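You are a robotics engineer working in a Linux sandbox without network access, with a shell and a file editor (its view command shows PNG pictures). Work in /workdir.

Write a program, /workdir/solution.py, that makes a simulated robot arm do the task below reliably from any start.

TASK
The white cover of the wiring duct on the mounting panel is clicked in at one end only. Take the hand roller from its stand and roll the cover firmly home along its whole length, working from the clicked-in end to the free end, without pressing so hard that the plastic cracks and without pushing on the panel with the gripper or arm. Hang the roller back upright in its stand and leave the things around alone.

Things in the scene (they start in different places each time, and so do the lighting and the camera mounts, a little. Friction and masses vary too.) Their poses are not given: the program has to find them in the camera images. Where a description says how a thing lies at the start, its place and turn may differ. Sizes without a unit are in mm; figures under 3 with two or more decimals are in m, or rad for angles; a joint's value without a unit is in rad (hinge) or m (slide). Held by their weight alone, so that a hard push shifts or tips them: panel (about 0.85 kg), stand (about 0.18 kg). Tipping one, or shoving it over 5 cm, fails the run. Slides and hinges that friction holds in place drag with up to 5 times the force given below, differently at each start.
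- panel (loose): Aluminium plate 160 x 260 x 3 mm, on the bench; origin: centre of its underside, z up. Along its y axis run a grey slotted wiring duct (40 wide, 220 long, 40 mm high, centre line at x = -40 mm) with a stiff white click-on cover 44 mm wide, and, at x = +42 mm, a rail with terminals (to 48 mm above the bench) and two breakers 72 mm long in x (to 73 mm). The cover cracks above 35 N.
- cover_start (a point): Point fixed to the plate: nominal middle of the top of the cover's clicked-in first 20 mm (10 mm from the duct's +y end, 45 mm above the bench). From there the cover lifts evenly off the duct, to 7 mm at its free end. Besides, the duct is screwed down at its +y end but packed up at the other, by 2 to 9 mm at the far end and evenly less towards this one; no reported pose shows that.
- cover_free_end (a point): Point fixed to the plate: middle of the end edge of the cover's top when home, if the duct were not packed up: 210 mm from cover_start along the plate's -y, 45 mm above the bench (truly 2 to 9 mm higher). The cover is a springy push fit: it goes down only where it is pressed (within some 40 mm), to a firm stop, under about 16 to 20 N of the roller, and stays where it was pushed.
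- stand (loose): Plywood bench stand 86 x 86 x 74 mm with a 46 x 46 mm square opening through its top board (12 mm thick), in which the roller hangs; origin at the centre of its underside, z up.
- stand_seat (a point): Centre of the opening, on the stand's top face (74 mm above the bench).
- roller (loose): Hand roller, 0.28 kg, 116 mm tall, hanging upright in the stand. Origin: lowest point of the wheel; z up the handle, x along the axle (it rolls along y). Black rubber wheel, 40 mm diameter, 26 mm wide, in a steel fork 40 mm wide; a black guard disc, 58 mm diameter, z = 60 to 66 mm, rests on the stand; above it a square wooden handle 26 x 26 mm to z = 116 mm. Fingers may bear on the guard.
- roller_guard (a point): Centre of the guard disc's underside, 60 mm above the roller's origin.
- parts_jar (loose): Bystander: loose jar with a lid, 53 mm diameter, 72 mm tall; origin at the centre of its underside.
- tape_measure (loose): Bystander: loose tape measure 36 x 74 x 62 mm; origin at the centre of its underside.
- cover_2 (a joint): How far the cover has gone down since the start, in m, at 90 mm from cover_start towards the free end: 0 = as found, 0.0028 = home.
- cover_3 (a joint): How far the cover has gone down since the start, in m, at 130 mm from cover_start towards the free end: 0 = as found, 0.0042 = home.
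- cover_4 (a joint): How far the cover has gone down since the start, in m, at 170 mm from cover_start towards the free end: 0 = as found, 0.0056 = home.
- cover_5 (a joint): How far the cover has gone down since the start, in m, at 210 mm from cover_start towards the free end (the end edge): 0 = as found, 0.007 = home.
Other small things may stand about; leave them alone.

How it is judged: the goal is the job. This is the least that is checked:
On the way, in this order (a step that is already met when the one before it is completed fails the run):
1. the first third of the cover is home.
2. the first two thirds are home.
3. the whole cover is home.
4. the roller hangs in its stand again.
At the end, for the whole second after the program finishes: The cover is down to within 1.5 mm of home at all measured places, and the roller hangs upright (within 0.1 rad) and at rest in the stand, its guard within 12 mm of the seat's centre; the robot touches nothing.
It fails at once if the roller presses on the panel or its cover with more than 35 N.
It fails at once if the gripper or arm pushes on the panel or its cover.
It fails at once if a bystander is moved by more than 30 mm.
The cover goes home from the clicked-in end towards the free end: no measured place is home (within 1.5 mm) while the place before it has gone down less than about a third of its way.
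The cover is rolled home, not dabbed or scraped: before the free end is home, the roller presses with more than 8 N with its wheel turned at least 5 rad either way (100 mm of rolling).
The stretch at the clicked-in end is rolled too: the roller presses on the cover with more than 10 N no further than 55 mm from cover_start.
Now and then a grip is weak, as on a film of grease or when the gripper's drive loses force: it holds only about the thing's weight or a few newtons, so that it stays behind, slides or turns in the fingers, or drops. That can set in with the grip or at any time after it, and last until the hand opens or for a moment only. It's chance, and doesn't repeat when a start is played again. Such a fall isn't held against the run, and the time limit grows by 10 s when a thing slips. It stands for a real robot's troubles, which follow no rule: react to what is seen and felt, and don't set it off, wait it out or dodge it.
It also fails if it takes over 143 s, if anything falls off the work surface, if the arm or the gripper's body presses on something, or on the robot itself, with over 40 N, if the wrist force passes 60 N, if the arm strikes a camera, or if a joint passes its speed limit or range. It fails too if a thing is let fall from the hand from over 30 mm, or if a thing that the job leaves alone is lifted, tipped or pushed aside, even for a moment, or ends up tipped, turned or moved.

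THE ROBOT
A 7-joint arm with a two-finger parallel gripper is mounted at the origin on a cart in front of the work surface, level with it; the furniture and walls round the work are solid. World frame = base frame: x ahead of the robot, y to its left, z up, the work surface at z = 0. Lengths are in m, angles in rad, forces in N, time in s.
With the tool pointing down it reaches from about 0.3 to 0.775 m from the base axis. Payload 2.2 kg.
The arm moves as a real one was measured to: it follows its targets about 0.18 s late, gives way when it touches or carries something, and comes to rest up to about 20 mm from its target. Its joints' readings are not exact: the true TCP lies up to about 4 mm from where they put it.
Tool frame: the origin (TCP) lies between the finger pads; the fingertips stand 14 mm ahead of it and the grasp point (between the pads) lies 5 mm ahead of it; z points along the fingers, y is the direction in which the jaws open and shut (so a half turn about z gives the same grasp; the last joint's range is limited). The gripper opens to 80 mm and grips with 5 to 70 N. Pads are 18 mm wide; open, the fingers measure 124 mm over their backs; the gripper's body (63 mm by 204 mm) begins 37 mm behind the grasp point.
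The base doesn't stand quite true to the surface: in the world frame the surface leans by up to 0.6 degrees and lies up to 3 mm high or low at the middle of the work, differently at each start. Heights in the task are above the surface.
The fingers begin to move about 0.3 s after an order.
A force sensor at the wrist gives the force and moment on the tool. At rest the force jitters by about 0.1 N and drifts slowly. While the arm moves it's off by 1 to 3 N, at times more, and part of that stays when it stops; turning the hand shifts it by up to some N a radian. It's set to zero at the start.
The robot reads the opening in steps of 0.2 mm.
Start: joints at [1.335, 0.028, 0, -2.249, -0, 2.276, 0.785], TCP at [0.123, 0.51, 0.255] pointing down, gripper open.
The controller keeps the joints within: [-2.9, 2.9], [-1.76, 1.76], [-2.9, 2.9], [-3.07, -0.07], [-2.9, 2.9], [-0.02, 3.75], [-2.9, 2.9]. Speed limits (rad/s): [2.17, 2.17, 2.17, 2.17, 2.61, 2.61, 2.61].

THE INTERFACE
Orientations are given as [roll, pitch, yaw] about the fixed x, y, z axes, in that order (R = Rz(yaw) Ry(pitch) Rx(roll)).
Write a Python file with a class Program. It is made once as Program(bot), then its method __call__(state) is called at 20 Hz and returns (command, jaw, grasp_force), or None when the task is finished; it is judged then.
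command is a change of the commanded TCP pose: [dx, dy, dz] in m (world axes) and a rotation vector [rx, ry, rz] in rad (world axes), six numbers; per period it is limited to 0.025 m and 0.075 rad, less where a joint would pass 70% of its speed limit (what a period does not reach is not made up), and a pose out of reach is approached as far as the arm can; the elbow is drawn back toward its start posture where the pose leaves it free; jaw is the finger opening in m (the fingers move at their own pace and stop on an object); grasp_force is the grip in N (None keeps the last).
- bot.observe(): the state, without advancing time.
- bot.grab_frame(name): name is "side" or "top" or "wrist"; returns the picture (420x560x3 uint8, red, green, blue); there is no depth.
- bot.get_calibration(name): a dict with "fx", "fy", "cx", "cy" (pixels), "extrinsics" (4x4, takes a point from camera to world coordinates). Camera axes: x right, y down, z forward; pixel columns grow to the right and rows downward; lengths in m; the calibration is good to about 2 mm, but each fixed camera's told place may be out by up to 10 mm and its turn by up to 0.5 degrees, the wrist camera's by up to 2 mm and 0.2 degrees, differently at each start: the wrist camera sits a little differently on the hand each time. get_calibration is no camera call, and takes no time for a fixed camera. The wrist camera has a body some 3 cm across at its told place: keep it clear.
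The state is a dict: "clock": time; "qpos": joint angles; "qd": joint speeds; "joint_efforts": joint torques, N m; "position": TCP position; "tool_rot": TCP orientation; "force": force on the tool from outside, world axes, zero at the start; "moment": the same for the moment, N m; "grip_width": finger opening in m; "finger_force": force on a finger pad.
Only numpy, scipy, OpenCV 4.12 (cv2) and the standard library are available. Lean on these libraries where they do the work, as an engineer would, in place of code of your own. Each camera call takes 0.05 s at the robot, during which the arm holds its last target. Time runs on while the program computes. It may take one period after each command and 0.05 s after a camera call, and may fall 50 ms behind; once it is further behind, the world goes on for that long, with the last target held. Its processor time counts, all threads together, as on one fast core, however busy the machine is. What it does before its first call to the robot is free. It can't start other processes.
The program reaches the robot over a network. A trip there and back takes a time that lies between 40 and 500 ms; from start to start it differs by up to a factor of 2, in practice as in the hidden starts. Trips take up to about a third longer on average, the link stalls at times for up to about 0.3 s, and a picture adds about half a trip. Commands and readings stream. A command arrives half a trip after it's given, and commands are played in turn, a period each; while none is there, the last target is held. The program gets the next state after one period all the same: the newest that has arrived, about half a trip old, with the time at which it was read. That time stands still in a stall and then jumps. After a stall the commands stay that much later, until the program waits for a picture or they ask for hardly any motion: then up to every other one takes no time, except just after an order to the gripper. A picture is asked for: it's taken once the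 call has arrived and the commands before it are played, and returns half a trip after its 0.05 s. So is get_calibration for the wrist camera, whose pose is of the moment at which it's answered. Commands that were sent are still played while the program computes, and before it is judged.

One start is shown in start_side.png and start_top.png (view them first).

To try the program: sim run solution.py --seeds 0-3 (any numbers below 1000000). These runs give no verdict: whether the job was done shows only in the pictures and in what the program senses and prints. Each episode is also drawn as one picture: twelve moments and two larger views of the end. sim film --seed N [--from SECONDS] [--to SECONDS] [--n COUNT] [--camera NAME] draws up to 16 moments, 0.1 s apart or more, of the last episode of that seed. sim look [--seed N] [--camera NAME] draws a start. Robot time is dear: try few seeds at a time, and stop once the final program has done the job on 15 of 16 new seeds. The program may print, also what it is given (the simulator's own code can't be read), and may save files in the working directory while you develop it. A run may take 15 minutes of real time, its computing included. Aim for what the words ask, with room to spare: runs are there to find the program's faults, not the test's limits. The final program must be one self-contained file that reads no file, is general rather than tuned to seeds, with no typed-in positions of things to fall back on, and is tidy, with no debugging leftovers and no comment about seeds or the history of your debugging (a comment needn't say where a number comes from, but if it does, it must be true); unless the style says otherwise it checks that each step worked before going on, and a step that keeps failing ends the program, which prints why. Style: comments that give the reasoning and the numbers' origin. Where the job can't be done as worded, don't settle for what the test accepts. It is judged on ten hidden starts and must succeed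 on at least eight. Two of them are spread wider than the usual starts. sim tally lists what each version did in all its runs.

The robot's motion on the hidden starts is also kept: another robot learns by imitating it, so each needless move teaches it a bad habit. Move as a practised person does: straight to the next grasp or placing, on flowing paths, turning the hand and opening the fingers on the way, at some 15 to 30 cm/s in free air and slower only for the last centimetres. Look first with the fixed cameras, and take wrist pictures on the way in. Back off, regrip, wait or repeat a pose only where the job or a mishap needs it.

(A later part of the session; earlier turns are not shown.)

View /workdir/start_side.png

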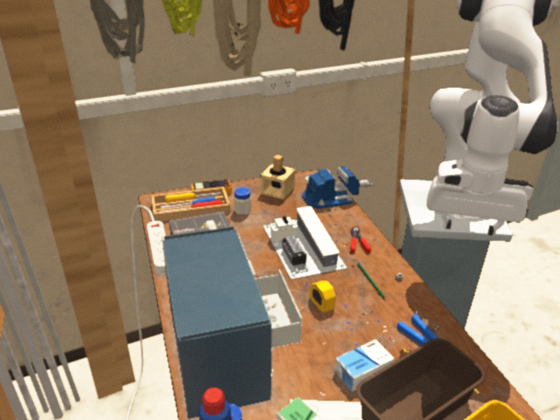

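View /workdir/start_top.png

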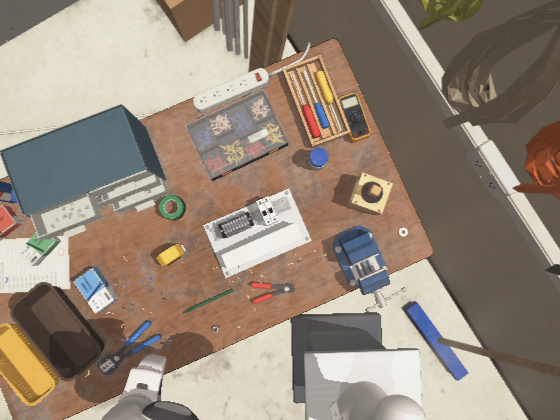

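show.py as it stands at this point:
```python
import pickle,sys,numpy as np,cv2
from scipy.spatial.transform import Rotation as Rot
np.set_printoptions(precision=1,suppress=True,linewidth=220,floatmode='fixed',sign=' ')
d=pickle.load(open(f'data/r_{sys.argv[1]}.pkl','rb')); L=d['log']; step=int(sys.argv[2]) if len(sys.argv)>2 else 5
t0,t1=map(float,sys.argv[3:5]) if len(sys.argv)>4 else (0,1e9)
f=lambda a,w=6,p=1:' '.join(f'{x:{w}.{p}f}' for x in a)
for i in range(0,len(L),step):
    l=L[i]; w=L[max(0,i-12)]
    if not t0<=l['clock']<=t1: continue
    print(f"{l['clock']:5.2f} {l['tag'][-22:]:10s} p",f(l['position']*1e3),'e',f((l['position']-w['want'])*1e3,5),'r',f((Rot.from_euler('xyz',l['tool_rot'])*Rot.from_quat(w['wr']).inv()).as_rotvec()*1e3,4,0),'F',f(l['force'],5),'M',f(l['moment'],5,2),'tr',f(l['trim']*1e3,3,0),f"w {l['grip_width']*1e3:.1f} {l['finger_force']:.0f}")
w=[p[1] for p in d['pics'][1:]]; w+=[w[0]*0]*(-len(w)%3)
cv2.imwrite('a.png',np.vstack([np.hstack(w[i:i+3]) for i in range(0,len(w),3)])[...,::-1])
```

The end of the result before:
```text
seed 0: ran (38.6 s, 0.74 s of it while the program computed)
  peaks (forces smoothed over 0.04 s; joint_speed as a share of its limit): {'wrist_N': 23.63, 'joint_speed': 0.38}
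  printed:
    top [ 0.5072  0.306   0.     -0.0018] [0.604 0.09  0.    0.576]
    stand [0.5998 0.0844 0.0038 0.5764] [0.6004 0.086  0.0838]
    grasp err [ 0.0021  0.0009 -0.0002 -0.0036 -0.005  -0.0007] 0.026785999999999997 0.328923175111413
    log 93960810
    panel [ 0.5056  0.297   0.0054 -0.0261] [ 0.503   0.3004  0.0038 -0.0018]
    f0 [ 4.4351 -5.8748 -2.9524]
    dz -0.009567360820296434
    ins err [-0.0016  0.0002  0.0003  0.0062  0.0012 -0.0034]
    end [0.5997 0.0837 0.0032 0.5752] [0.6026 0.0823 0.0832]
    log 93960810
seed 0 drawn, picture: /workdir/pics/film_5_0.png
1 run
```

```bash
cd /workdir; python3 show.py 93960810 5
```

View /workdir/a.png

View /workdir/pics/film_5_0.png

```text
 0.00 go         p  122.5  509.9  252.1 e  -0.0   0.0   0.0 r   -0    0    0 F   0.0   0.0   0.0 M -0.00 -0.00 -0.00 tr   0   0   0   0   0   0 w 80.6 0
 1.86 go         p  122.5  510.0  252.1 e  -0.0   0.0   0.0 r    0   -0    0 F  -0.0  -0.1  -0.1 M  0.00 -0.01 -0.00 tr  -0  -0   0  -0   0  -0 w 80.6 0
 2.06 go         p  122.5  509.9  252.1 e  -0.0   0.0   0.0 r    0    0    0 F   0.1   0.0  -0.1 M -0.01  0.00 -0.01 tr  -0  -0   0  -0   0  -0 w 80.6 0
 2.31 go         p  122.5  509.9  252.0 e  -1.0   0.9   0.0 r   -0    0    2 F   0.1   0.1   0.1 M  0.00 -0.00 -0.00 tr   0   0   0  -0   0  -0 w 80.6 0
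 2.56 go         p  125.2  508.0  249.0 e  -7.7   7.6  -2.3 r    2   -1   11 F  -0.3   0.2   0.1 M  0.01  0.03  0.00 tr   0  -0   0  -0   0   0 w 68.8 0
 2.86 go         p  143.9  494.6  245.1 e -13.0  16.0  -4.6 r   -0   -0   19 F  -0.4   0.1  -0.1 M  0.04  0.03 -0.00 tr  -0  -0   1  -0   0   0 w 55.2 0
 3.06 go         p  165.5  476.8  244.4 e -31.6  34.9  -2.6 r   -1    1   52 F   0.8   0.4   0.4 M  0.03 -0.04 -0.01 tr  -0  -0   1  -0   0   0 w 54.9 0
 3.36 go         p  211.4  436.8  241.7 e -40.1  44.7  -1.5 r   -1    3   67 F   0.1  -0.7  -0.6 M  0.03  0.02 -0.01 tr  -0  -0   1  -0   0   0 w 54.9 0
 3.61 go         p  272.0  382.1  238.7 e -44.0  48.8  -0.1 r   -1    0   80 F   1.0   0.3  -1.9 M -0.02 -0.04 -0.01 tr  -0  -0   1  -0   0   0 w 54.9 0
 3.84 go         p  332.3  323.4  235.8 e -52.1  52.6   1.6 r    3   -0   92 F   2.5  -0.1   0.2 M -0.03 -0.05 -0.02 tr  -0  -0   1  -0   0   0 w 54.9 0
 4.09 go         p  392.2  254.5  234.9 e -58.0  43.7   5.3 r   15   -7   91 F   2.5  -1.7   0.3 M -0.09 -0.06 -0.02 tr  -0  -0   1  -0   0   0 w 54.9 0
 4.31 go         p  441.7  199.5  233.5 e -65.3  40.6   7.7 r   11  -17   98 F   2.7  -1.5  -0.3 M -0.12 -0.06 -0.02 tr  -0  -0   1  -0   0   0 w 54.9 0
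 4.55 go         p  494.9  152.1  229.5 e -55.4  32.7   8.6 r   13  -25   77 F   3.9  -1.1  -0.7 M -0.14 -0.06 -0.03 tr  -0  -0   1  -0   0   0 w 54.9 0
 4.78 go         p  539.6  121.6  222.5 e -37.8  27.0  11.9 r    8  -27   50 F   3.2  -2.8   0.5 M -0.09 -0.10 -0.03 tr  -0   0   1  -1   1   0 w 54.9 0
 5.11 go         p  580.1   90.1  205.3 e  -9.3   6.5   6.9 r   -7  -24   11 F   3.1  -2.6  -0.5 M -0.10 -0.10 -0.03 tr   0   0   1  -0   3   1 w 54.9 0
 6.41 down       p  591.0   83.4  187.6 e  -0.5   1.5  -3.5 r    5   -2   -1 F   3.7  -2.1  -0.2 M -0.09 -0.11 -0.03 tr   0   0   1   0   5   1 w 54.9 0
 6.68 down       p  591.0   83.4  187.6 e  -0.5   1.6  -2.4 r    5   -2   -1 F   3.8  -2.2  -0.2 M -0.09 -0.10 -0.02 tr   0  -0   2  -1   6   1 w 54.9 0
 6.94 down       p  591.0   83.4  187.6 e  -0.5   1.6  -2.4 r    5   -2   -1 F   3.7  -2.1  -0.2 M -0.08 -0.11 -0.02 tr   1  -1   2  -2   6   1 w 54.9 0
 7.17 down       p  591.0   83.4  187.3 e  -1.3   1.1   1.0 r    4   -1    2 F   3.7  -1.9   0.2 M -0.08 -0.11 -0.03 tr   1  -1   2  -2   6   1 w 54.9 0
 7.43 down       p  591.7   83.4  182.9 e  -4.2  -0.6  11.1 r    5    0    2 F   3.6  -2.2   0.3 M -0.10 -0.11 -0.03 tr   1  -1   2  -3   6   1 w 54.9 0
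 7.67 down       p  594.9   84.9  168.3 e  -4.5  -0.7  15.1 r    7    0    4 F   3.1  -2.1   0.0 M -0.08 -0.09 -0.03 tr   1  -1   2  -4   6   0 w 54.9 0
 7.93 down       p  598.2   86.1  149.3 e  -2.2   0.1  11.4 r    8    1    5 F   3.9  -1.4   0.2 M -0.08 -0.13 -0.03 tr   2  -1   2  -6   6  -1 w 54.9 0
 8.18 down       p  598.6   86.3  133.1 e  -1.8   0.2  10.4 r    9    2    4 F   3.5  -2.0   0.1 M -0.10 -0.11 -0.02 tr   2  -1   2  -7   6  -2 w 54.9 0
 8.38 down       p  598.7   86.2  122.0 e  -1.7   0.1  12.0 r   10    2    4 F   3.4  -2.8   0.1 M -0.09 -0.09 -0.01 tr   2  -1   2  -9   5  -2 w 54.9 0
 8.68 down       p  598.2   84.9  106.6 e  -2.2  -1.1   2.3 r    2    2    3 F   3.6  -2.6  -0.5 M -0.08 -0.10 -0.03 tr   3  -1   2 -10   5  -3 w 54.9 0
 8.90 close      p  597.8   85.0  102.2 e  -2.6  -1.0  -1.6 r   -5    2    0 F   3.6  -2.2  -0.2 M -0.05 -0.11 -0.03 tr   3  -1   2  -9   5  -3 w 54.9 0
 9.12 close      p  597.9   85.1  101.9 e  -2.5  -0.9  -2.0 r   -7    2   -0 F   3.5  -2.3   0.1 M -0.07 -0.11 -0.03 tr   4  -1   3  -8   4  -3 w 54.9 0
 9.43 close      p  600.3   85.4  103.4 e  -0.1  -0.6  -0.5 r   -7   -3   -1 F   3.5  -2.2   0.1 M -0.06 -0.09 -0.02 tr   4  -1   3  -7   4  -3 w 54.9 0
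 9.68 close      p  602.0   86.0  103.5 e   1.6  -0.0  -0.3 r   -6   -5   -1 F   3.6  -2.6  -0.1 M -0.08 -0.10 -0.02 tr   4  -1   3  -5   5  -3 w 54.3 0
 9.93 close      p  602.5   86.6  103.7 e   2.1   0.5  -0.1 r   -4   -5   -1 F   2.9  -2.2  -0.1 M -0.02 -0.02 -0.02 tr   3  -1   3  -4   6  -3 w 31.8 0
10.18 close      p  602.6   87.1  103.7 e   2.2   1.0  -0.2 r   -3   -5   -1 F   3.6  -2.3   0.2 M -0.06 -0.16 -0.02 tr   3  -1   3  -4   7  -3 w 25.7 60
11.34 lift       p  602.7   86.9  103.7 e   2.3   0.9  -0.1 r    3   -4   -1 F   3.5  -2.3   0.8 M -0.08 -0.08 -0.03 tr   2  -1   3  -4   8  -2 w 25.7 60
11.61 lift       p  602.7   86.9  103.7 e   2.3   0.9  -0.1 r    3   -4   -1 F   3.4  -2.4   0.9 M -0.09 -0.07 -0.03 tr   2  -1   3  -4   9  -2 w 25.7 60
11.82 lift       p  602.7   86.9  103.9 e   2.3   0.9  -0.1 r    3   -4   -1 F   3.7  -2.5  -1.9 M -0.08 -0.13 -0.03 tr   1  -1   3  -5  10  -2 w 25.7 60
12.09 lift       p  601.9   86.4  104.2 e   1.5   0.4  -5.3 r    2    0   -0 F   3.9  -2.4  -2.7 M -0.10 -0.11 -0.03 tr   1  -1   3  -5  10  -2 w 25.7 60
12.35 lift       p  601.5   86.2  111.2 e   1.1   0.2 -14.8 r    1    3   -0 F   3.7  -1.8  -3.0 M -0.08 -0.10 -0.04 tr   1  -1   3  -6  10  -2 w 25.7 60
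12.58 lift       p  601.4   86.3  129.6 e   1.0   0.3 -22.5 r    2    5    0 F   3.8  -1.8  -3.0 M -0.09 -0.13 -0.04 tr   1  -1   3  -6   9  -2 w 25.7 60
12.85 lift       p  600.2   86.3  160.1 e  -0.2   0.3 -21.2 r    3    6    1 F   3.2  -2.3  -2.4 M -0.09 -0.12 -0.03 tr   1  -2   3  -6   9  -2 w 25.7 60
13.05 lift       p  598.4   86.2  182.6 e  -0.3  -3.7 -23.7 r    4    6   10 F   3.8  -2.6  -2.3 M -0.10 -0.13 -0.04 tr   1  -2   3  -6   8  -2 w 25.7 60
13.28 lift       p  595.0   90.0  204.8 e   5.7 -21.3 -17.4 r    3    6   50 F   3.5  -3.1  -3.0 M -0.17 -0.13 -0.03 tr   1  -2   3  -6   8  -2 w 25.7 60
13.58 lift       p  587.0  119.0  224.5 e  16.2 -34.3  -4.8 r    2    2   82 F   4.3  -3.5  -2.2 M -0.19 -0.17 -0.03 tr   1  -2   3  -7   8  -2 w 25.7 60
13.83 lift       p  570.7  167.4  229.8 e  23.9 -40.9  -4.0 r   -1   -2  109 F   3.5  -4.3  -2.4 M -0.16 -0.15 -0.04 tr   1  -2   3  -7   8  -2 w 25.7 60
14.10 lift       p  543.4  229.7  233.7 e  20.8 -33.5  -4.7 r   -3   -5  102 F   4.1  -3.3  -1.2 M -0.11 -0.13 -0.05 tr   1  -2   3  -7   8  -2 w 25.7 60
14.32 lift       p  520.5  278.1  237.1 e  16.3 -27.1  -4.6 r   -1  -11   91 F   4.5  -3.8  -2.7 M -0.09 -0.13 -0.07 tr   1  -2   3  -7   8  -2 w 25.7 60
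15.41 approach   p  488.9  328.6  240.6 e  -5.9   2.1  -2.9 r   -5   -3   -5 F   4.8  -5.7  -2.5 M -0.18 -0.17 -0.07 tr   1  -2   3  -6   8  -3 w 25.7 60
15.69 approach   p  489.0  328.6  240.8 e  -4.0  -1.8  -3.1 r   -5   -3    4 F   4.7  -5.7  -2.8 M -0.18 -0.18 -0.07 tr   2  -1   4  -5   9  -4 w 25.7 60
15.95 approach   p  489.0  328.6  240.8 e  -4.0  -1.8  -3.1 r   -5   -3    4 F   4.8  -5.6  -2.7 M -0.17 -0.17 -0.06 tr   3  -1   4  -4   9  -5 w 25.7 60
16.21 approach   p  489.5  328.9  242.2 e  -2.8  -3.4   0.5 r   -6   -2    4 F   4.7  -5.9  -2.9 M -0.18 -0.16 -0.06 tr   3   0   4  -3  10  -6 w 25.7 60
16.40 approach   p  491.6  332.0  242.2 e   4.6 -12.7  16.1 r   -4   -4    4 F   4.4  -6.2  -1.8 M -0.20 -0.21 -0.06 tr   4   0   4  -3  11  -6 w 25.7 60
16.69 approach   p  484.5  350.0  220.3 e   6.6 -15.9  20.7 r   -4    2    3 F   4.0  -5.3  -2.2 M -0.20 -0.20 -0.07 tr   4   0   4  -2  11  -6 w 25.7 60
16.93 approach   p  473.5  370.8  192.6 e   3.7 -14.0  17.0 r   -4    5    3 F   5.3  -6.1  -3.1 M -0.17 -0.19 -0.06 tr   4   0   4  -2  10  -6 w 25.7 60
17.19 approach   p  464.7  385.1  170.1 e  -1.9  -7.1   9.7 r   -4    6   -1 F   4.8  -5.5  -3.0 M -0.14 -0.18 -0.06 tr   4   0   5  -2  10  -5 w 25.7 60
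17.46 press      p  462.4  389.5  156.2 e  -4.1  -3.0   7.2 r   -4    7   -2 F   4.4  -5.9  -3.0 M -0.18 -0.16 -0.06 tr   5   1   5  -1   8  -5 w 25.7 60
17.66 press      p  463.8  388.8  148.4 e  -2.7  -3.6   8.9 r   -3    5   -4 F   4.3  -5.4  -2.7 M -0.18 -0.20 -0.05 tr   5   2   5  -0   7  -4 w 25.7 60
17.94 press      p  464.2  389.1  138.5 e  -2.3  -3.3   2.1 r   -2    5   -4 F   4.8  -5.4  -2.6 M -0.17 -0.19 -0.06 tr   6   2   5   0   6  -3 w 25.7 60
18.22 press      p  467.9  392.2  137.9 e   1.4  -0.2   1.6 r    2    1   -5 F   4.3  -6.3  -2.6 M -0.19 -0.18 -0.05 tr   6   3   5   0   5  -2 w 25.7 60
18.38 press      p  470.4  394.3  138.0 e   3.9   1.8   1.6 r    4   -1   -5 F   4.9  -5.8  -2.2 M -0.19 -0.18 -0.06 tr   5   2   5  -0   6  -1 w 25.7 60
18.70 press      p  470.6  395.2  136.7 e   4.1   2.7   0.3 r    4   -1   -4 F   4.4  -6.3   4.1 M -0.29 -0.05 -0.06 tr   5   2   5  -1   6  -0 w 25.7 60
18.96 roll       p  470.1  394.8  134.7 e   3.6   2.3  -1.7 r    1    1   -4 F   5.0  -6.1   7.1 M -0.25 -0.17 -0.06 tr   4   1   5  -2   6   0 w 25.7 60
19.16 roll       p  470.1  394.6  134.2 e   3.6   2.1  -2.2 r   -1    1   -4 F   4.1  -6.8  14.2 M -0.37  0.06 -0.06 tr   3   1   5  -2   6   1 w 25.7 60
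19.46 roll       p  469.9  394.3  133.9 e   3.4   1.8  -2.5 r   -2    0   -3 F   4.0  -6.9  18.8 M -0.43  0.06 -0.07 tr   2   1   5  -1   5   2 w 25.7 60
19.66 roll       p  469.8  393.9  133.9 e   3.3   1.4  -2.5 r   -3   -0   -3 F   4.4  -6.5  18.8 M -0.43 -0.03 -0.06 tr   2   0   5  -1   5   2 w 25.7 60
19.96 roll       p  469.6  393.3  133.9 e   3.1   0.9  -2.5 r   -5   -1   -3 F   5.0  -6.4  18.6 M -0.36 -0.18 -0.06 tr   1   0   5   0   6   3 w 25.7 60
20.16 roll       p  469.6  393.2  133.8 e   3.1   0.7  -1.3 r   -6   -1   -3 F   5.2  -6.2  18.9 M -0.33 -0.21 -0.06 tr   1  -0   5   1   6   4 w 25.7 60
20.47 roll       p  469.5  393.2  133.8 e   3.0   0.7  -0.1 r   -6   -1   -2 F   5.2  -6.4  19.9 M -0.34 -0.22 -0.07 tr  -0  -0   5   2   6   4 w 25.7 60
20.70 roll       p  469.5  393.2  133.7 e   3.0   1.1   1.1 r   -6   -2   -1 F   4.9  -6.6  21.2 M -0.44 -0.12 -0.07 tr  -1  -0   5   4   6   4 w 25.7 60
20.96 roll       p  469.2  392.8  133.7 e   2.7   2.9   2.1 r   -4   -4    0 F   5.5  -5.9  20.5 M -0.24 -0.28 -0.08 tr  -1  -1   5   5   7   4 w 25.7 60
21.21 roll       p  469.0  391.3  133.7 e   2.5   5.6   2.6 r    1   -6    1 F   5.3  -5.0  21.0 M  0.06 -0.29 -0.09 tr  -2  -0   5   5   8   4 w 25.7 60
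21.46 roll       p  469.0  388.7  133.7 e   2.5   9.0   2.8 r    8   -6    1 F   5.1  -3.5  20.7 M  0.35 -0.25 -0.07 tr  -2  -0   5   4   9   4 w 25.7 60
21.68 roll       p  468.8  384.5  133.8 e   2.3  12.5   3.2 r   10   -8    2 F   5.3  -3.5  20.6 M  0.39 -0.31 -0.07 tr  -3  -0   5   2  11   4 w 25.7 60
21.95 roll       p  468.7  376.1  134.0 e   2.3  13.5   3.6 r   11   -8    3 F   5.4  -3.4  21.5 M  0.43 -0.29 -0.05 tr  -3  -0   5   0  12   3 w 25.7 60
22.15 roll       p  468.7  368.8  134.3 e   2.3  16.9   4.0 r   10   -8    3 F   5.4  -3.3  21.2 M  0.50 -0.29 -0.05 tr  -4  -0   5  -2  14   3 w 25.7 60
22.41 roll       p  468.4  362.5  134.5 e   2.0  22.5   4.4 r   16  -11    4 F   5.8  -0.1  21.0 M  1.35 -0.41 -0.06 tr  -4  -1   5  -4  15   2 w 25.7 60
22.70 roll       p  468.7  347.8  134.9 e   2.3  20.7   4.5 r   12   -9    2 F   5.0  -3.5  22.5 M  0.50 -0.15 -0.05 tr  -4  -1   5  -7  17   1 w 25.7 60
22.96 roll       p  468.8  333.5  135.3 e   2.4  20.0   5.0 r    7   -5    0 F   5.2  -3.2  22.0 M  0.53 -0.38 -0.09 tr  -5  -1   5  -8  19   1 w 25.7 60
23.22 roll       p  468.3  325.5  135.6 e   2.0  25.9   5.0 r   10  -10    1 F   5.7   0.4  22.0 M  1.46 -0.45 -0.08 tr  -5  -1   5 -10  20   1 w 25.7 60
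23.46 roll       p  468.6  311.5  136.0 e   2.3  26.0   4.9 r    6   -8    0 F   5.0  -3.4  23.9 M  0.51 -0.21 -0.07 tr  -6  -1   5 -11  22   1 w 25.7 60
23.71 roll       p  468.6  293.0  136.7 e   2.4  21.3   5.2 r    2   -4   -1 F   5.2  -0.8  21.8 M  1.32 -0.41 -0.08 tr  -6  -1   5 -12  23   1 w 25.7 60
23.91 roll       p  468.2  287.5  136.9 e   1.9  29.2   4.9 r    4   -9    1 F   6.4   0.4  21.6 M  1.53 -0.52 -0.10 tr  -6  -2   5 -13  24   1 w 25.7 60
24.06 roll       p  468.2  280.2  137.1 e   2.0  34.7   4.5 r    3   -8    1 F   6.0  -0.1  21.4 M  1.26 -0.51 -0.09 tr  -7  -3   5 -13  25   1 w 25.7 60
24.42 roll       p  468.2  256.0  137.9 e   2.0  22.2   5.1 r   -2   -5   -0 F   6.6  -0.2  21.6 M  1.40 -0.63 -0.08 tr  -7  -3   5 -13  26   1 w 25.7 60
24.71 roll       p  467.9  248.7  138.1 e   1.7  25.4   5.2 r   -0   -8    3 F   6.3   0.7  21.4 M  1.56 -0.71 -0.08 tr  -7  -4   5 -13  28   1 w 25.7 60
24.96 roll       p  468.0  237.8  138.5 e   1.8  23.5   5.6 r   -2   -6    3 F   6.7  -1.6  23.3 M  0.81 -0.70 -0.08 tr  -8  -5   5 -13  29   0 w 25.7 60
25.18 roll       p  468.1  223.1  138.9 e   1.9  16.2   6.0 r   -4   -3    1 F   7.1  -1.0  20.9 M  1.26 -0.81 -0.08 tr  -8  -5   5 -12  30  -0 w 25.7 60
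25.44 roll       p  467.6  220.3  139.0 e   1.5  19.1   6.1 r   -2   -7    4 F   7.6   0.8  21.2 M  1.55 -0.92 -0.11 tr  -9  -6   5 -11  31  -1 w 25.7 60
25.68 roll       p  467.7  214.0  139.2 e   1.6  16.5   6.0 r   -2   -6    4 F   7.2   0.7  21.6 M  1.59 -0.91 -0.08 tr  -9  -8   5 -11  32  -1 w 25.7 60
25.96 unload     p  467.7  206.9  139.4 e   1.6  11.2   6.6 r   -1   -4    2 F   8.1  -0.3  21.5 M  1.37 -1.04 -0.08 tr  -9  -9   5 -11  33  -2 w 25.7 60
26.20 unload     p  467.7  203.2  139.5 e   1.5   7.7   7.0 r    0   -4    1 F   8.0  -0.7  21.1 M  1.31 -1.09 -0.07 tr  -9 -10   5 -11  34  -2 w 25.7 60
26.43 unload     p  467.7  200.9  139.6 e   1.5   5.5   7.2 r    0   -3   -0 F   8.1  -1.4  21.5 M  1.12 -1.09 -0.07 tr -10 -12   5 -11  35  -2 w 25.7 60
26.67 unload     p  467.7  197.2  139.7 e   1.6   1.7   7.0 r   -0   -2   -2 F   8.0  -3.1  22.5 M  0.48 -1.05 -0.06 tr -10 -12   5 -11  35  -2 w 25.7 60
26.92 back       p  465.0  183.3  134.4 e  -1.2 -12.2  -1.9 r   -6   12  -11 F   8.3  -7.4   1.4 M -0.69 -0.96 -0.08 tr -10 -11   5 -10  34  -1 w 25.7 60
27.20 back       p  444.9  177.1  112.9 e -21.2 -18.3 -26.3 r  -26   62   -5 F   4.0  -5.6  -3.7 M -0.12 -0.25 -0.05 tr -10 -10   5  -7  31   1 w 25.7 60
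27.47 back       p  450.5  180.0  134.2 e -15.6 -15.5  -6.8 r  -13   35   -5 F   4.5  -5.2  -1.7 M -0.16 -0.25 -0.05 tr  -8  -9   5  -4  26   2 w 25.7 60
27.69 back       p  452.0  180.8  143.2 e -14.1 -14.7 -15.4 r   -9   27   -5 F   4.6  -5.6  -2.9 M -0.17 -0.22 -0.05 tr  -7  -8   5  -2  22   3 w 25.7 60
27.96 back       p  453.2  181.6  150.6 e -13.4 -13.4 -38.7 r  -10   31   -6 F   4.6  -6.0  -3.6 M -0.17 -0.21 -0.04 tr  -6  -7   5  -1  20   4 w 25.7 60
28.20 back       p  457.7  184.5  178.3 e -16.3  -4.7 -31.9 r   -8   29  -38 F   4.1  -5.5  -3.2 M -0.17 -0.21 -0.06 tr  -6  -6   4   0  17   4 w 25.7 60
28.42 back       p  462.8  186.4  205.5 e -29.9  12.6  -5.9 r   -3   21 -102 F   3.7  -5.3  -1.6 M -0.14 -0.19 -0.06 tr  -5  -6   4   0  16   4 w 25.7 60
28.67 back       p  474.4  177.6  216.2 e -46.4  26.6   8.2 r    1   12 -162 F   4.4  -4.7  -1.9 M -0.12 -0.14 -0.05 tr  -5  -6   4   0  15   4 w 25.7 60
28.92 back       p  498.1  155.7  212.9 e -53.8  30.1   8.5 r   -0    8 -193 F   4.6  -4.3  -2.7 M -0.14 -0.16 -0.06 tr  -5  -6   4   0  15   4 w 25.7 60
29.18 back       p  529.3  131.0  208.3 e -49.2  27.1   6.9 r   -4    5 -179 F   4.6  -4.1  -2.7 M -0.11 -0.14 -0.05 tr  -5  -5   4   0  15   4 w 25.7 60
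29.43 back       p  557.8  108.5  205.7 e -37.2  18.0   6.2 r   -7    3 -128 F   4.1  -3.3  -1.5 M -0.10 -0.16 -0.03 tr  -4  -5   4   1  15   3 w 25.7 60
30.68 insert     p  595.9   81.0  200.1 e  -4.3  -5.1   1.2 r  -12    5    2 F   3.8  -2.2  -2.4 M -0.06 -0.13 -0.02 tr  -4  -4   4   3  14   3 w 25.7 60
30.93 insert     p  595.9   81.0  200.1 e  -4.5  -5.0   1.2 r  -12    5    1 F   3.8  -2.2  -2.4 M -0.06 -0.13 -0.02 tr  -3  -3   4   5  13   2 w 25.7 60
31.22 insert     p  595.9   81.1  200.1 e  -4.5  -5.0   1.3 r  -12    5    1 F   3.8  -2.2  -2.3 M -0.06 -0.13 -0.03 tr  -2  -2   3   8  12   2 w 25.7 60
31.48 insert     p  596.1   81.5  199.9 e  -4.3  -4.6   3.0 r  -11    6    2 F   3.8  -2.2  -2.3 M -0.07 -0.13 -0.03 tr  -1  -1   3  10  11   2 w 25.7 60
31.64 insert     p  596.4   82.4  198.6 e  -4.1  -3.7   7.8 r   -7    6    0 F   3.4  -2.1  -2.0 M -0.08 -0.12 -0.02 tr  -0  -0   3  12   9   1 w 25.7 60
31.82 insert     p  597.1   83.9  194.9 e  -3.8  -2.3  15.1 r    1    6   -4 F   4.0  -2.1  -1.9 M -0.08 -0.12 -0.03 tr   1   0   3  12   8   2 w 25.7 60
32.21 insert     p  598.9   85.7  177.3 e  -2.2  -0.6  12.6 r    6    4   -5 F   3.6  -2.2  -2.3 M -0.09 -0.11 -0.02 tr   1   0   3  11   8   3 w 25.7 60
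32.46 insert     p  599.7   86.5  164.6 e  -1.8  -0.0  16.8 r    8    4   -5 F   3.3  -2.0  -1.9 M -0.09 -0.11 -0.03 tr   1   0   3  10   7   4 w 25.7 60
32.73 insert     p  600.6   87.2  149.0 e  -1.3   0.5  17.6 r    8    2   -4 F   4.1  -2.0  -1.5 M -0.08 -0.11 -0.03 tr   1   0   3   9   7   5 w 25.7 60
32.98 insert     p  601.1   87.3  131.1 e  -1.0   0.5  13.3 r    8    2   -4 F   3.7  -2.2  -2.2 M -0.08 -0.11 -0.03 tr   2   0   3   7   7   6 w 25.7 60
33.22 insert     p  601.2   87.0  118.2 e  -1.2   0.1   9.5 r    7    1   -4 F   4.4  -2.0  -2.4 M -0.10 -0.11 -0.03 tr   2   0   3   6   7   6 w 25.7 60
33.45 insert     p  601.1   86.9  109.4 e  -1.4  -0.1   5.0 r    6    1   -4 F   3.7  -1.9  -2.4 M -0.09 -0.11 -0.02 tr   2   0   3   5   6   7 w 25.7 60
33.73 insert     p  600.9   87.0  104.4 e  -1.6   0.1   0.7 r    6    1   -4 F   3.6  -2.0  -2.6 M -0.09 -0.10 -0.02 tr   2   0   3   4   6   8 w 25.7 60
33.98 open       p  600.4   87.2  102.9 e  -2.1   0.2  -0.8 r    6    3   -3 F   3.6  -2.5  -2.2 M -0.09 -0.11 -0.02 tr   3   0   3   2   6   9 w 25.7 60
34.20 open       p  600.2   87.2  101.9 e  -2.2   0.3  -1.8 r    6    4   -3 F   3.1  -2.4   0.5 M -0.19  0.07 -0.03 tr   3  -0   3   1   5   9 w 25.7 60
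34.42 open       p  600.5   87.3  102.0 e  -2.0   0.4  -1.7 r    6    3   -3 F   3.2  -2.6  -0.9 M -0.16 -0.00 -0.04 tr   4  -0   4   0   4  10 w 25.7 60
34.73 open       p  602.4   87.8  102.0 e  -0.0   0.8  -1.7 r    6    1   -2 F   3.3  -2.2  -0.3 M -0.14  0.02 -0.03 tr   4  -0   4  -1   4  10 w 25.7 60
34.96 open       p  604.0   88.2  103.0 e   1.5   1.2  -0.6 r    6   -2   -1 F   3.8  -2.3   0.0 M -0.08 -0.10 -0.03 tr   4  -0   4  -2   4  10 w 38.1 0
35.21 open       p  605.1   88.3  104.0 e   2.6   1.3  -0.2 r    5   -4    1 F   3.6  -2.1  -0.1 M -0.07 -0.09 -0.03 tr   3  -1   4  -3   5  10 w 54.7 0
35.43 open       p  605.2   88.3  104.2 e   3.0   1.4 -13.2 r    4   -5    2 F   3.7  -2.4  -0.2 M -0.08 -0.09 -0.03 tr   3  -1   4  -4   6  10 w 54.9 0
35.73 open       p  604.7   88.3  114.9 e   3.2   1.8 -33.8 r    2   -2    2 F   3.5  -1.9  -0.7 M -0.07 -0.08 -0.03 tr   2  -1   4  -4   6  10 w 54.9 0
35.98 open       p  603.9   88.2  147.9 e   3.1   2.1 -32.2 r    3   -0    2 F   4.0  -2.5   0.1 M -0.09 -0.11 -0.03 tr   2  -1   4  -5   6  10 w 54.9 0
```

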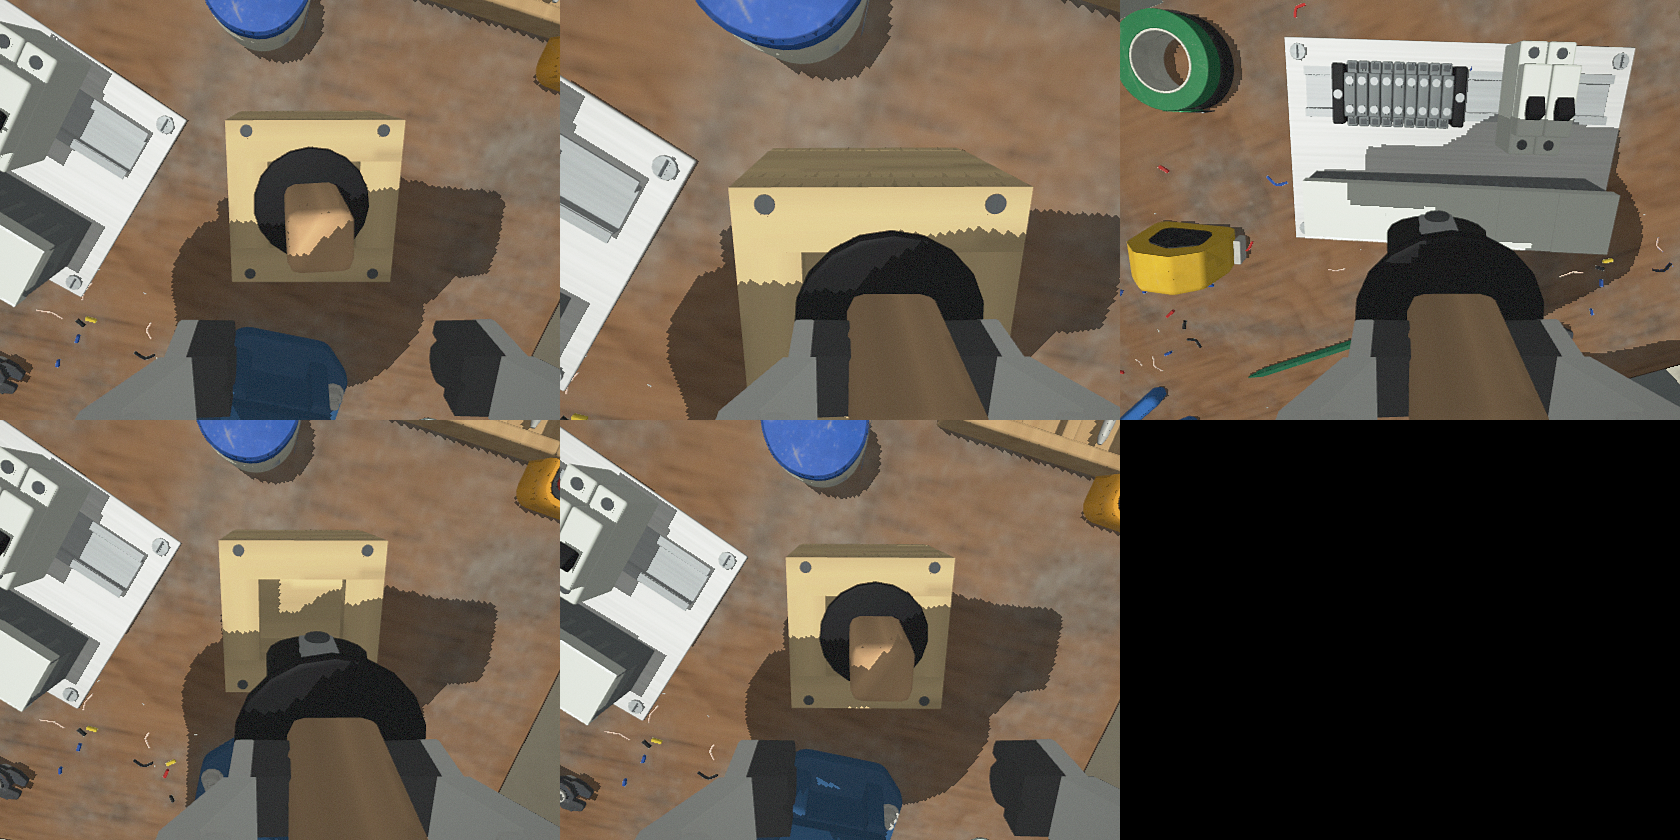

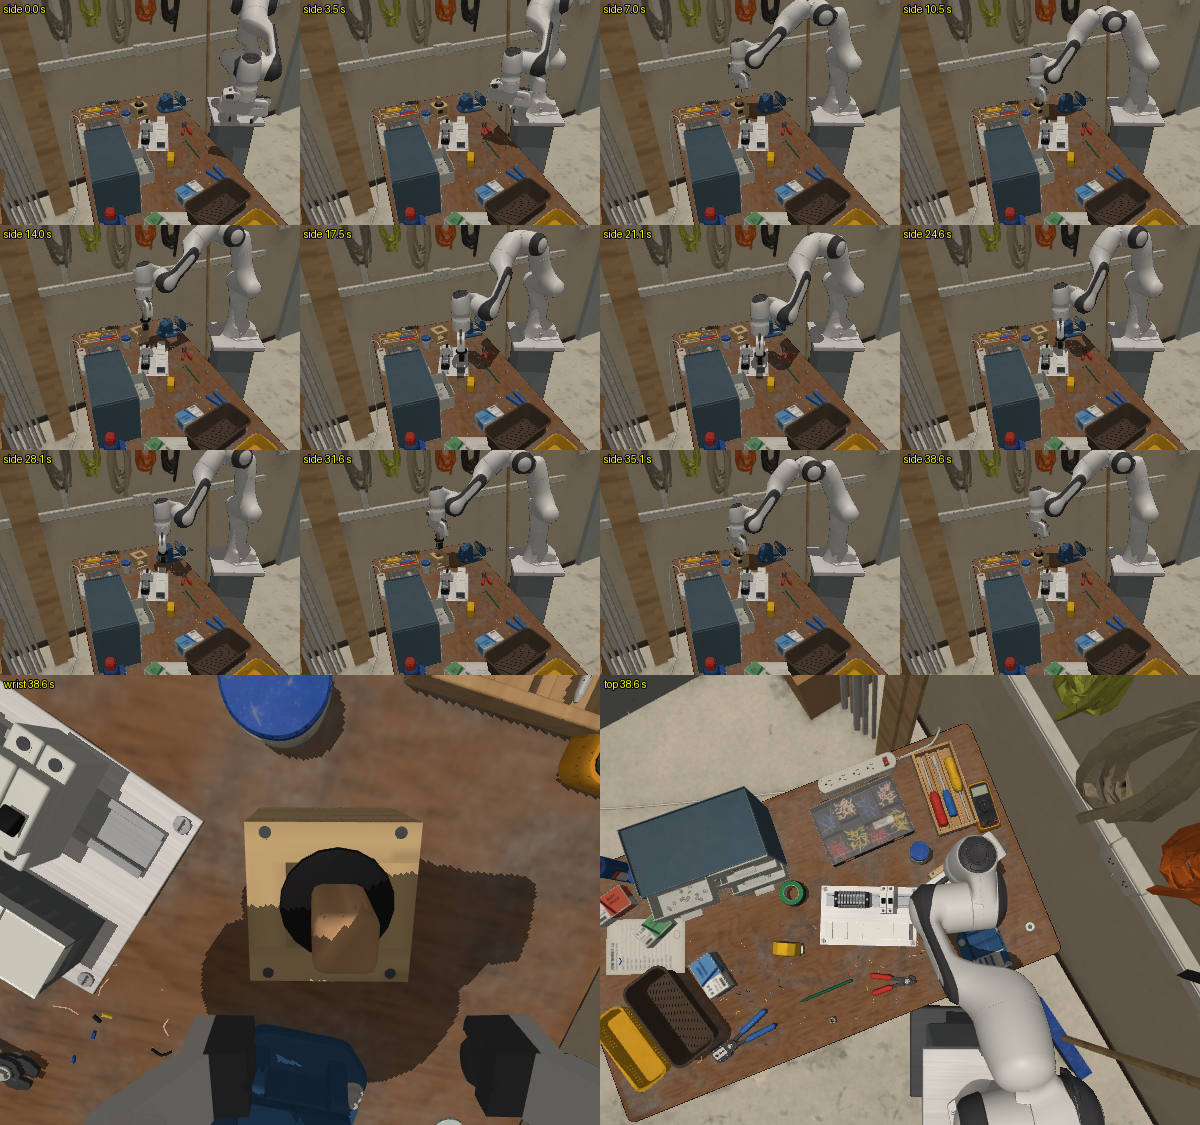

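```bash
cd /workdir; cat > tv3.py <<'E'
exec(open('solution.py').read())
import pickle
d=pickle.load(open('data/r_93960810.pkl','rb')); c,st=d['cal']['wrist']; M=np.linalg.inv(measured(st).matrix())@c['extrinsics']
V=[View(p[1],c,measured(p[2]).matrix()@M) for p in d['pics'][1:]]
P=np.array([0.5056,0.297,0.0054,-0.0261])
y,x=np.meshgrid(np.arange(.13,-.13,-.0002),np.arange(0.0,-.08,-.0002)); z=.045+(.1-y)/.21*.0125
im=sample(V[2].image,V[2].project(place(P,np.dstack([x,y,z]).reshape(-1,3))).reshape(*x.shape,2))
im=np.clip(im/ cv2.GaussianBlur(im,(0,0),15)*600-450,0,255).astype('u1')
for s in range(-10,220,10): cv2.putText(im,str(s),(int((.03+s/1e3)/.0002),20),0,.4,(255,0,0)); cv2.line(im,(int((.03+s/1e3)/.0002),20),(int((.03+s/1e3)/.0002),60),(255,0,0))
z=[cv2.resize(V[i].image[130:330,0:162].astype('u1'),None,fx=4,fy=4,interpolation=cv2.INTER_CUBIC) for i in (0,4)]
z=np.hstack(z); cv2.imwrite('a.png',np.vstack([im[:,:1296],z])[...,::-1])
for l in d['log']:
    if l['tag'] in('roll','unload') : print('%.1f %.2f %.1f %.1f |'%((.397-l['position'][1])*1e3,l['position'][2]*1e3,l['force'][1]+5.9,l['force'][2]+2.9),end=' ')
E
python3 tv3.py; sim film --seed 0 --from 25.5 --to 28.5 --n 12 --camera wrist
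```

View /workdir/a.png

```text
2.2 134.70 -0.2 10.0 | 2.3 134.21 -1.0 17.0 | 2.4 134.21 -1.2 16.2 | 2.4 134.21 -1.1 16.2 | 2.4 134.21 -1.0 16.3 | 2.4 134.16 -0.9 17.1 | 2.5 134.07 -0.9 18.8 | 2.5 134.04 -0.8 19.4 | 2.6 133.99 -0.9 20.2 | 2.6 133.95 -1.0 20.7 | 2.7 133.91 -1.0 21.7 | 2.7 133.90 -1.0 21.6 | 2.8 133.90 -1.0 21.7 | 2.9 133.89 -0.9 21.8 | 3.0 133.88 -0.7 21.6 | 3.1 133.88 -0.6 21.7 | 3.3 133.87 -0.7 21.7 | 3.4 133.87 -0.6 21.6 | 3.5 133.86 -0.6 21.4 | 3.6 133.86 -0.6 21.4 | 3.7 133.86 -0.5 21.5 | 3.7 133.85 -0.4 21.3 | 3.8 133.85 -0.4 21.3 | 3.8 133.83 -0.4 21.6 | 3.8 133.83 -0.3 21.8 | 3.8 133.83 -0.3 21.8 | 3.8 133.82 -0.3 22.0 | 3.8 133.81 -0.3 22.1 | 3.8 133.80 -0.4 22.5 | 3.8 133.79 -0.3 22.7 | 3.8 133.78 -0.5 22.8 | 3.8 133.77 -0.4 23.0 | 3.8 133.77 -0.5 23.2 | 3.8 133.76 -0.6 23.4 | 3.8 133.75 -0.6 23.7 | 3.8 133.73 -0.7 24.1 | 3.8 133.73 -0.7 24.3 | 3.8 133.73 -0.6 24.3 | 3.9 133.73 -0.4 24.2 | 4.0 133.74 -0.2 23.4 | 4.2 133.73 -0.0 23.4 | 4.3 133.73 -0.0 23.2 | 4.6 133.72 0.4 23.5 | 4.9 133.71 0.3 23.4 | 5.4 133.69 0.8 23.7 | 5.7 133.68 0.9 23.9 | 5.9 133.68 1.1 23.8 | 6.3 133.67 1.9 23.8 | 7.0 133.65 2.0 24.1 | 7.6 133.66 2.5 24.0 | 8.3 133.67 2.4 23.6 | 9.0 133.70 2.5 23.4 | 9.9 133.72 2.3 23.3 | 10.8 133.74 2.3 23.6 | 11.9 133.77 2.6 23.6 | 12.5 133.79 2.4 23.5 | 13.4 133.81 2.2 23.5 | 14.7 133.85 2.8 24.1 | 16.7 133.90 2.4 24.0 | 18.4 133.95 2.0 24.4 | 20.9 134.03 2.5 24.4 | 22.7 134.08 2.5 24.6 | 24.8 134.15 2.3 24.6 | 26.7 134.20 2.2 24.5 | 28.2 134.25 2.6 24.1 | 28.2 134.25 2.6 24.1 | 28.2 134.25 2.6 24.1 | 28.2 134.25 2.6 24.1 | 33.6 134.49 5.5 23.8 | 34.0 134.49 6.0 24.0 | 34.5 134.49 5.8 23.9 | 35.6 134.52 6.1 24.2 | 39.1 134.63 4.3 25.1 | 42.0 134.79 2.5 25.5 | 45.3 134.80 1.5 25.8 | 49.2 134.87 2.4 25.4 | 52.5 134.97 2.5 25.1 | 55.4 135.07 2.8 24.7 | 58.5 135.17 2.9 25.0 | 61.1 135.25 2.8 25.7 | 63.5 135.33 2.7 24.9 | 65.4 135.40 3.0 25.5 | 67.4 135.53 4.6 24.9 | 68.8 135.57 5.4 24.7 | 69.9 135.59 6.0 24.5 | 71.5 135.63 6.3 24.9 |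 73.2 135.69 6.2 24.9 | 75.5 135.76 6.3 24.8 | 78.1 135.84 5.5 25.7 | 81.6 136.03 3.3 25.8 | 85.5 136.02 2.5 26.8 | 90.3 136.15 3.6 25.5 | 93.3 136.25 3.0 25.4 | 96.8 136.37 2.5 25.3 | 100.5 136.53 3.6 24.8 | 104.0 136.71 5.1 24.7 | 105.3 136.74 6.0 24.5 | 105.7 136.75 6.1 24.7 | 106.3 136.76 6.2 24.3 | 107.5 136.79 6.5 24.5 | 109.5 136.85 6.3 24.5 | 111.6 136.92 6.6 24.4 | 116.8 137.09 5.8 24.3 | 116.8 137.09 5.8 24.3 | 116.8 137.09 5.8 24.3 | 116.8 137.09 5.8 24.3 | 116.8 137.09 5.8 24.3 | 137.0 137.74 4.2 24.0 | 139.3 137.85 5.2 24.3 | 139.9 137.85 5.4 24.4 | 141.0 137.88 5.7 24.5 | 141.9 137.90 5.9 24.4 | 143.9 137.96 6.9 24.7 | 145.3 138.01 6.6 24.5 | 146.7 138.05 6.9 24.5 | 148.3 138.10 6.6 24.3 | 149.4 138.13 6.3 24.3 | 151.2 138.19 6.4 24.5 | 153.7 138.27 6.2 24.2 | 156.0 138.34 5.9 24.6 | 159.2 138.46 4.3 26.2 | 162.9 138.56 1.0 26.0 | 167.3 138.58 2.8 25.9 | 170.4 138.73 3.6 24.7 | 173.0 138.88 4.3 23.8 | 173.9 138.91 4.9 23.8 | 174.8 138.95 5.5 24.0 | 175.2 138.96 5.8 23.8 | 175.3 138.95 6.3 24.1 | 175.6 138.96 6.5 24.2 | 176.7 138.99 6.7 24.1 | 177.7 139.02 6.9 24.5 | 179.2 139.07 6.5 24.2 | 180.6 139.11 6.3 24.1 | 181.6 139.14 6.5 24.4 | 183.0 139.18 6.6 24.5 | 184.4 139.23 6.7 24.8 | 186.5 139.29 6.2 24.3 | 187.8 139.34 6.3 24.2 | 189.0 139.38 6.1 24.2 | 190.1 139.41 5.6 24.4 | 190.8 139.43 5.7 24.4 | 191.6 139.45 5.5 24.5 | 192.4 139.47 5.5 24.5 | 193.2 139.49 5.3 24.2 | 193.8 139.51 5.2 24.0 | 194.4 139.53 5.3 24.2 | 194.9 139.54 5.3 23.9 | 195.1 139.55 5.2 24.2 | 195.6 139.56 4.8 24.1 | 196.1 139.57 4.5 24.4 | 196.4 139.58 4.5 24.6 | 197.0 139.60 4.4 24.7 | 197.8 139.63 3.6 24.8 | 198.7 139.67 3.3 25.2 | 199.8 139.72 2.8 25.4 | picture: /workdir/pics/part_0_0.png
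```

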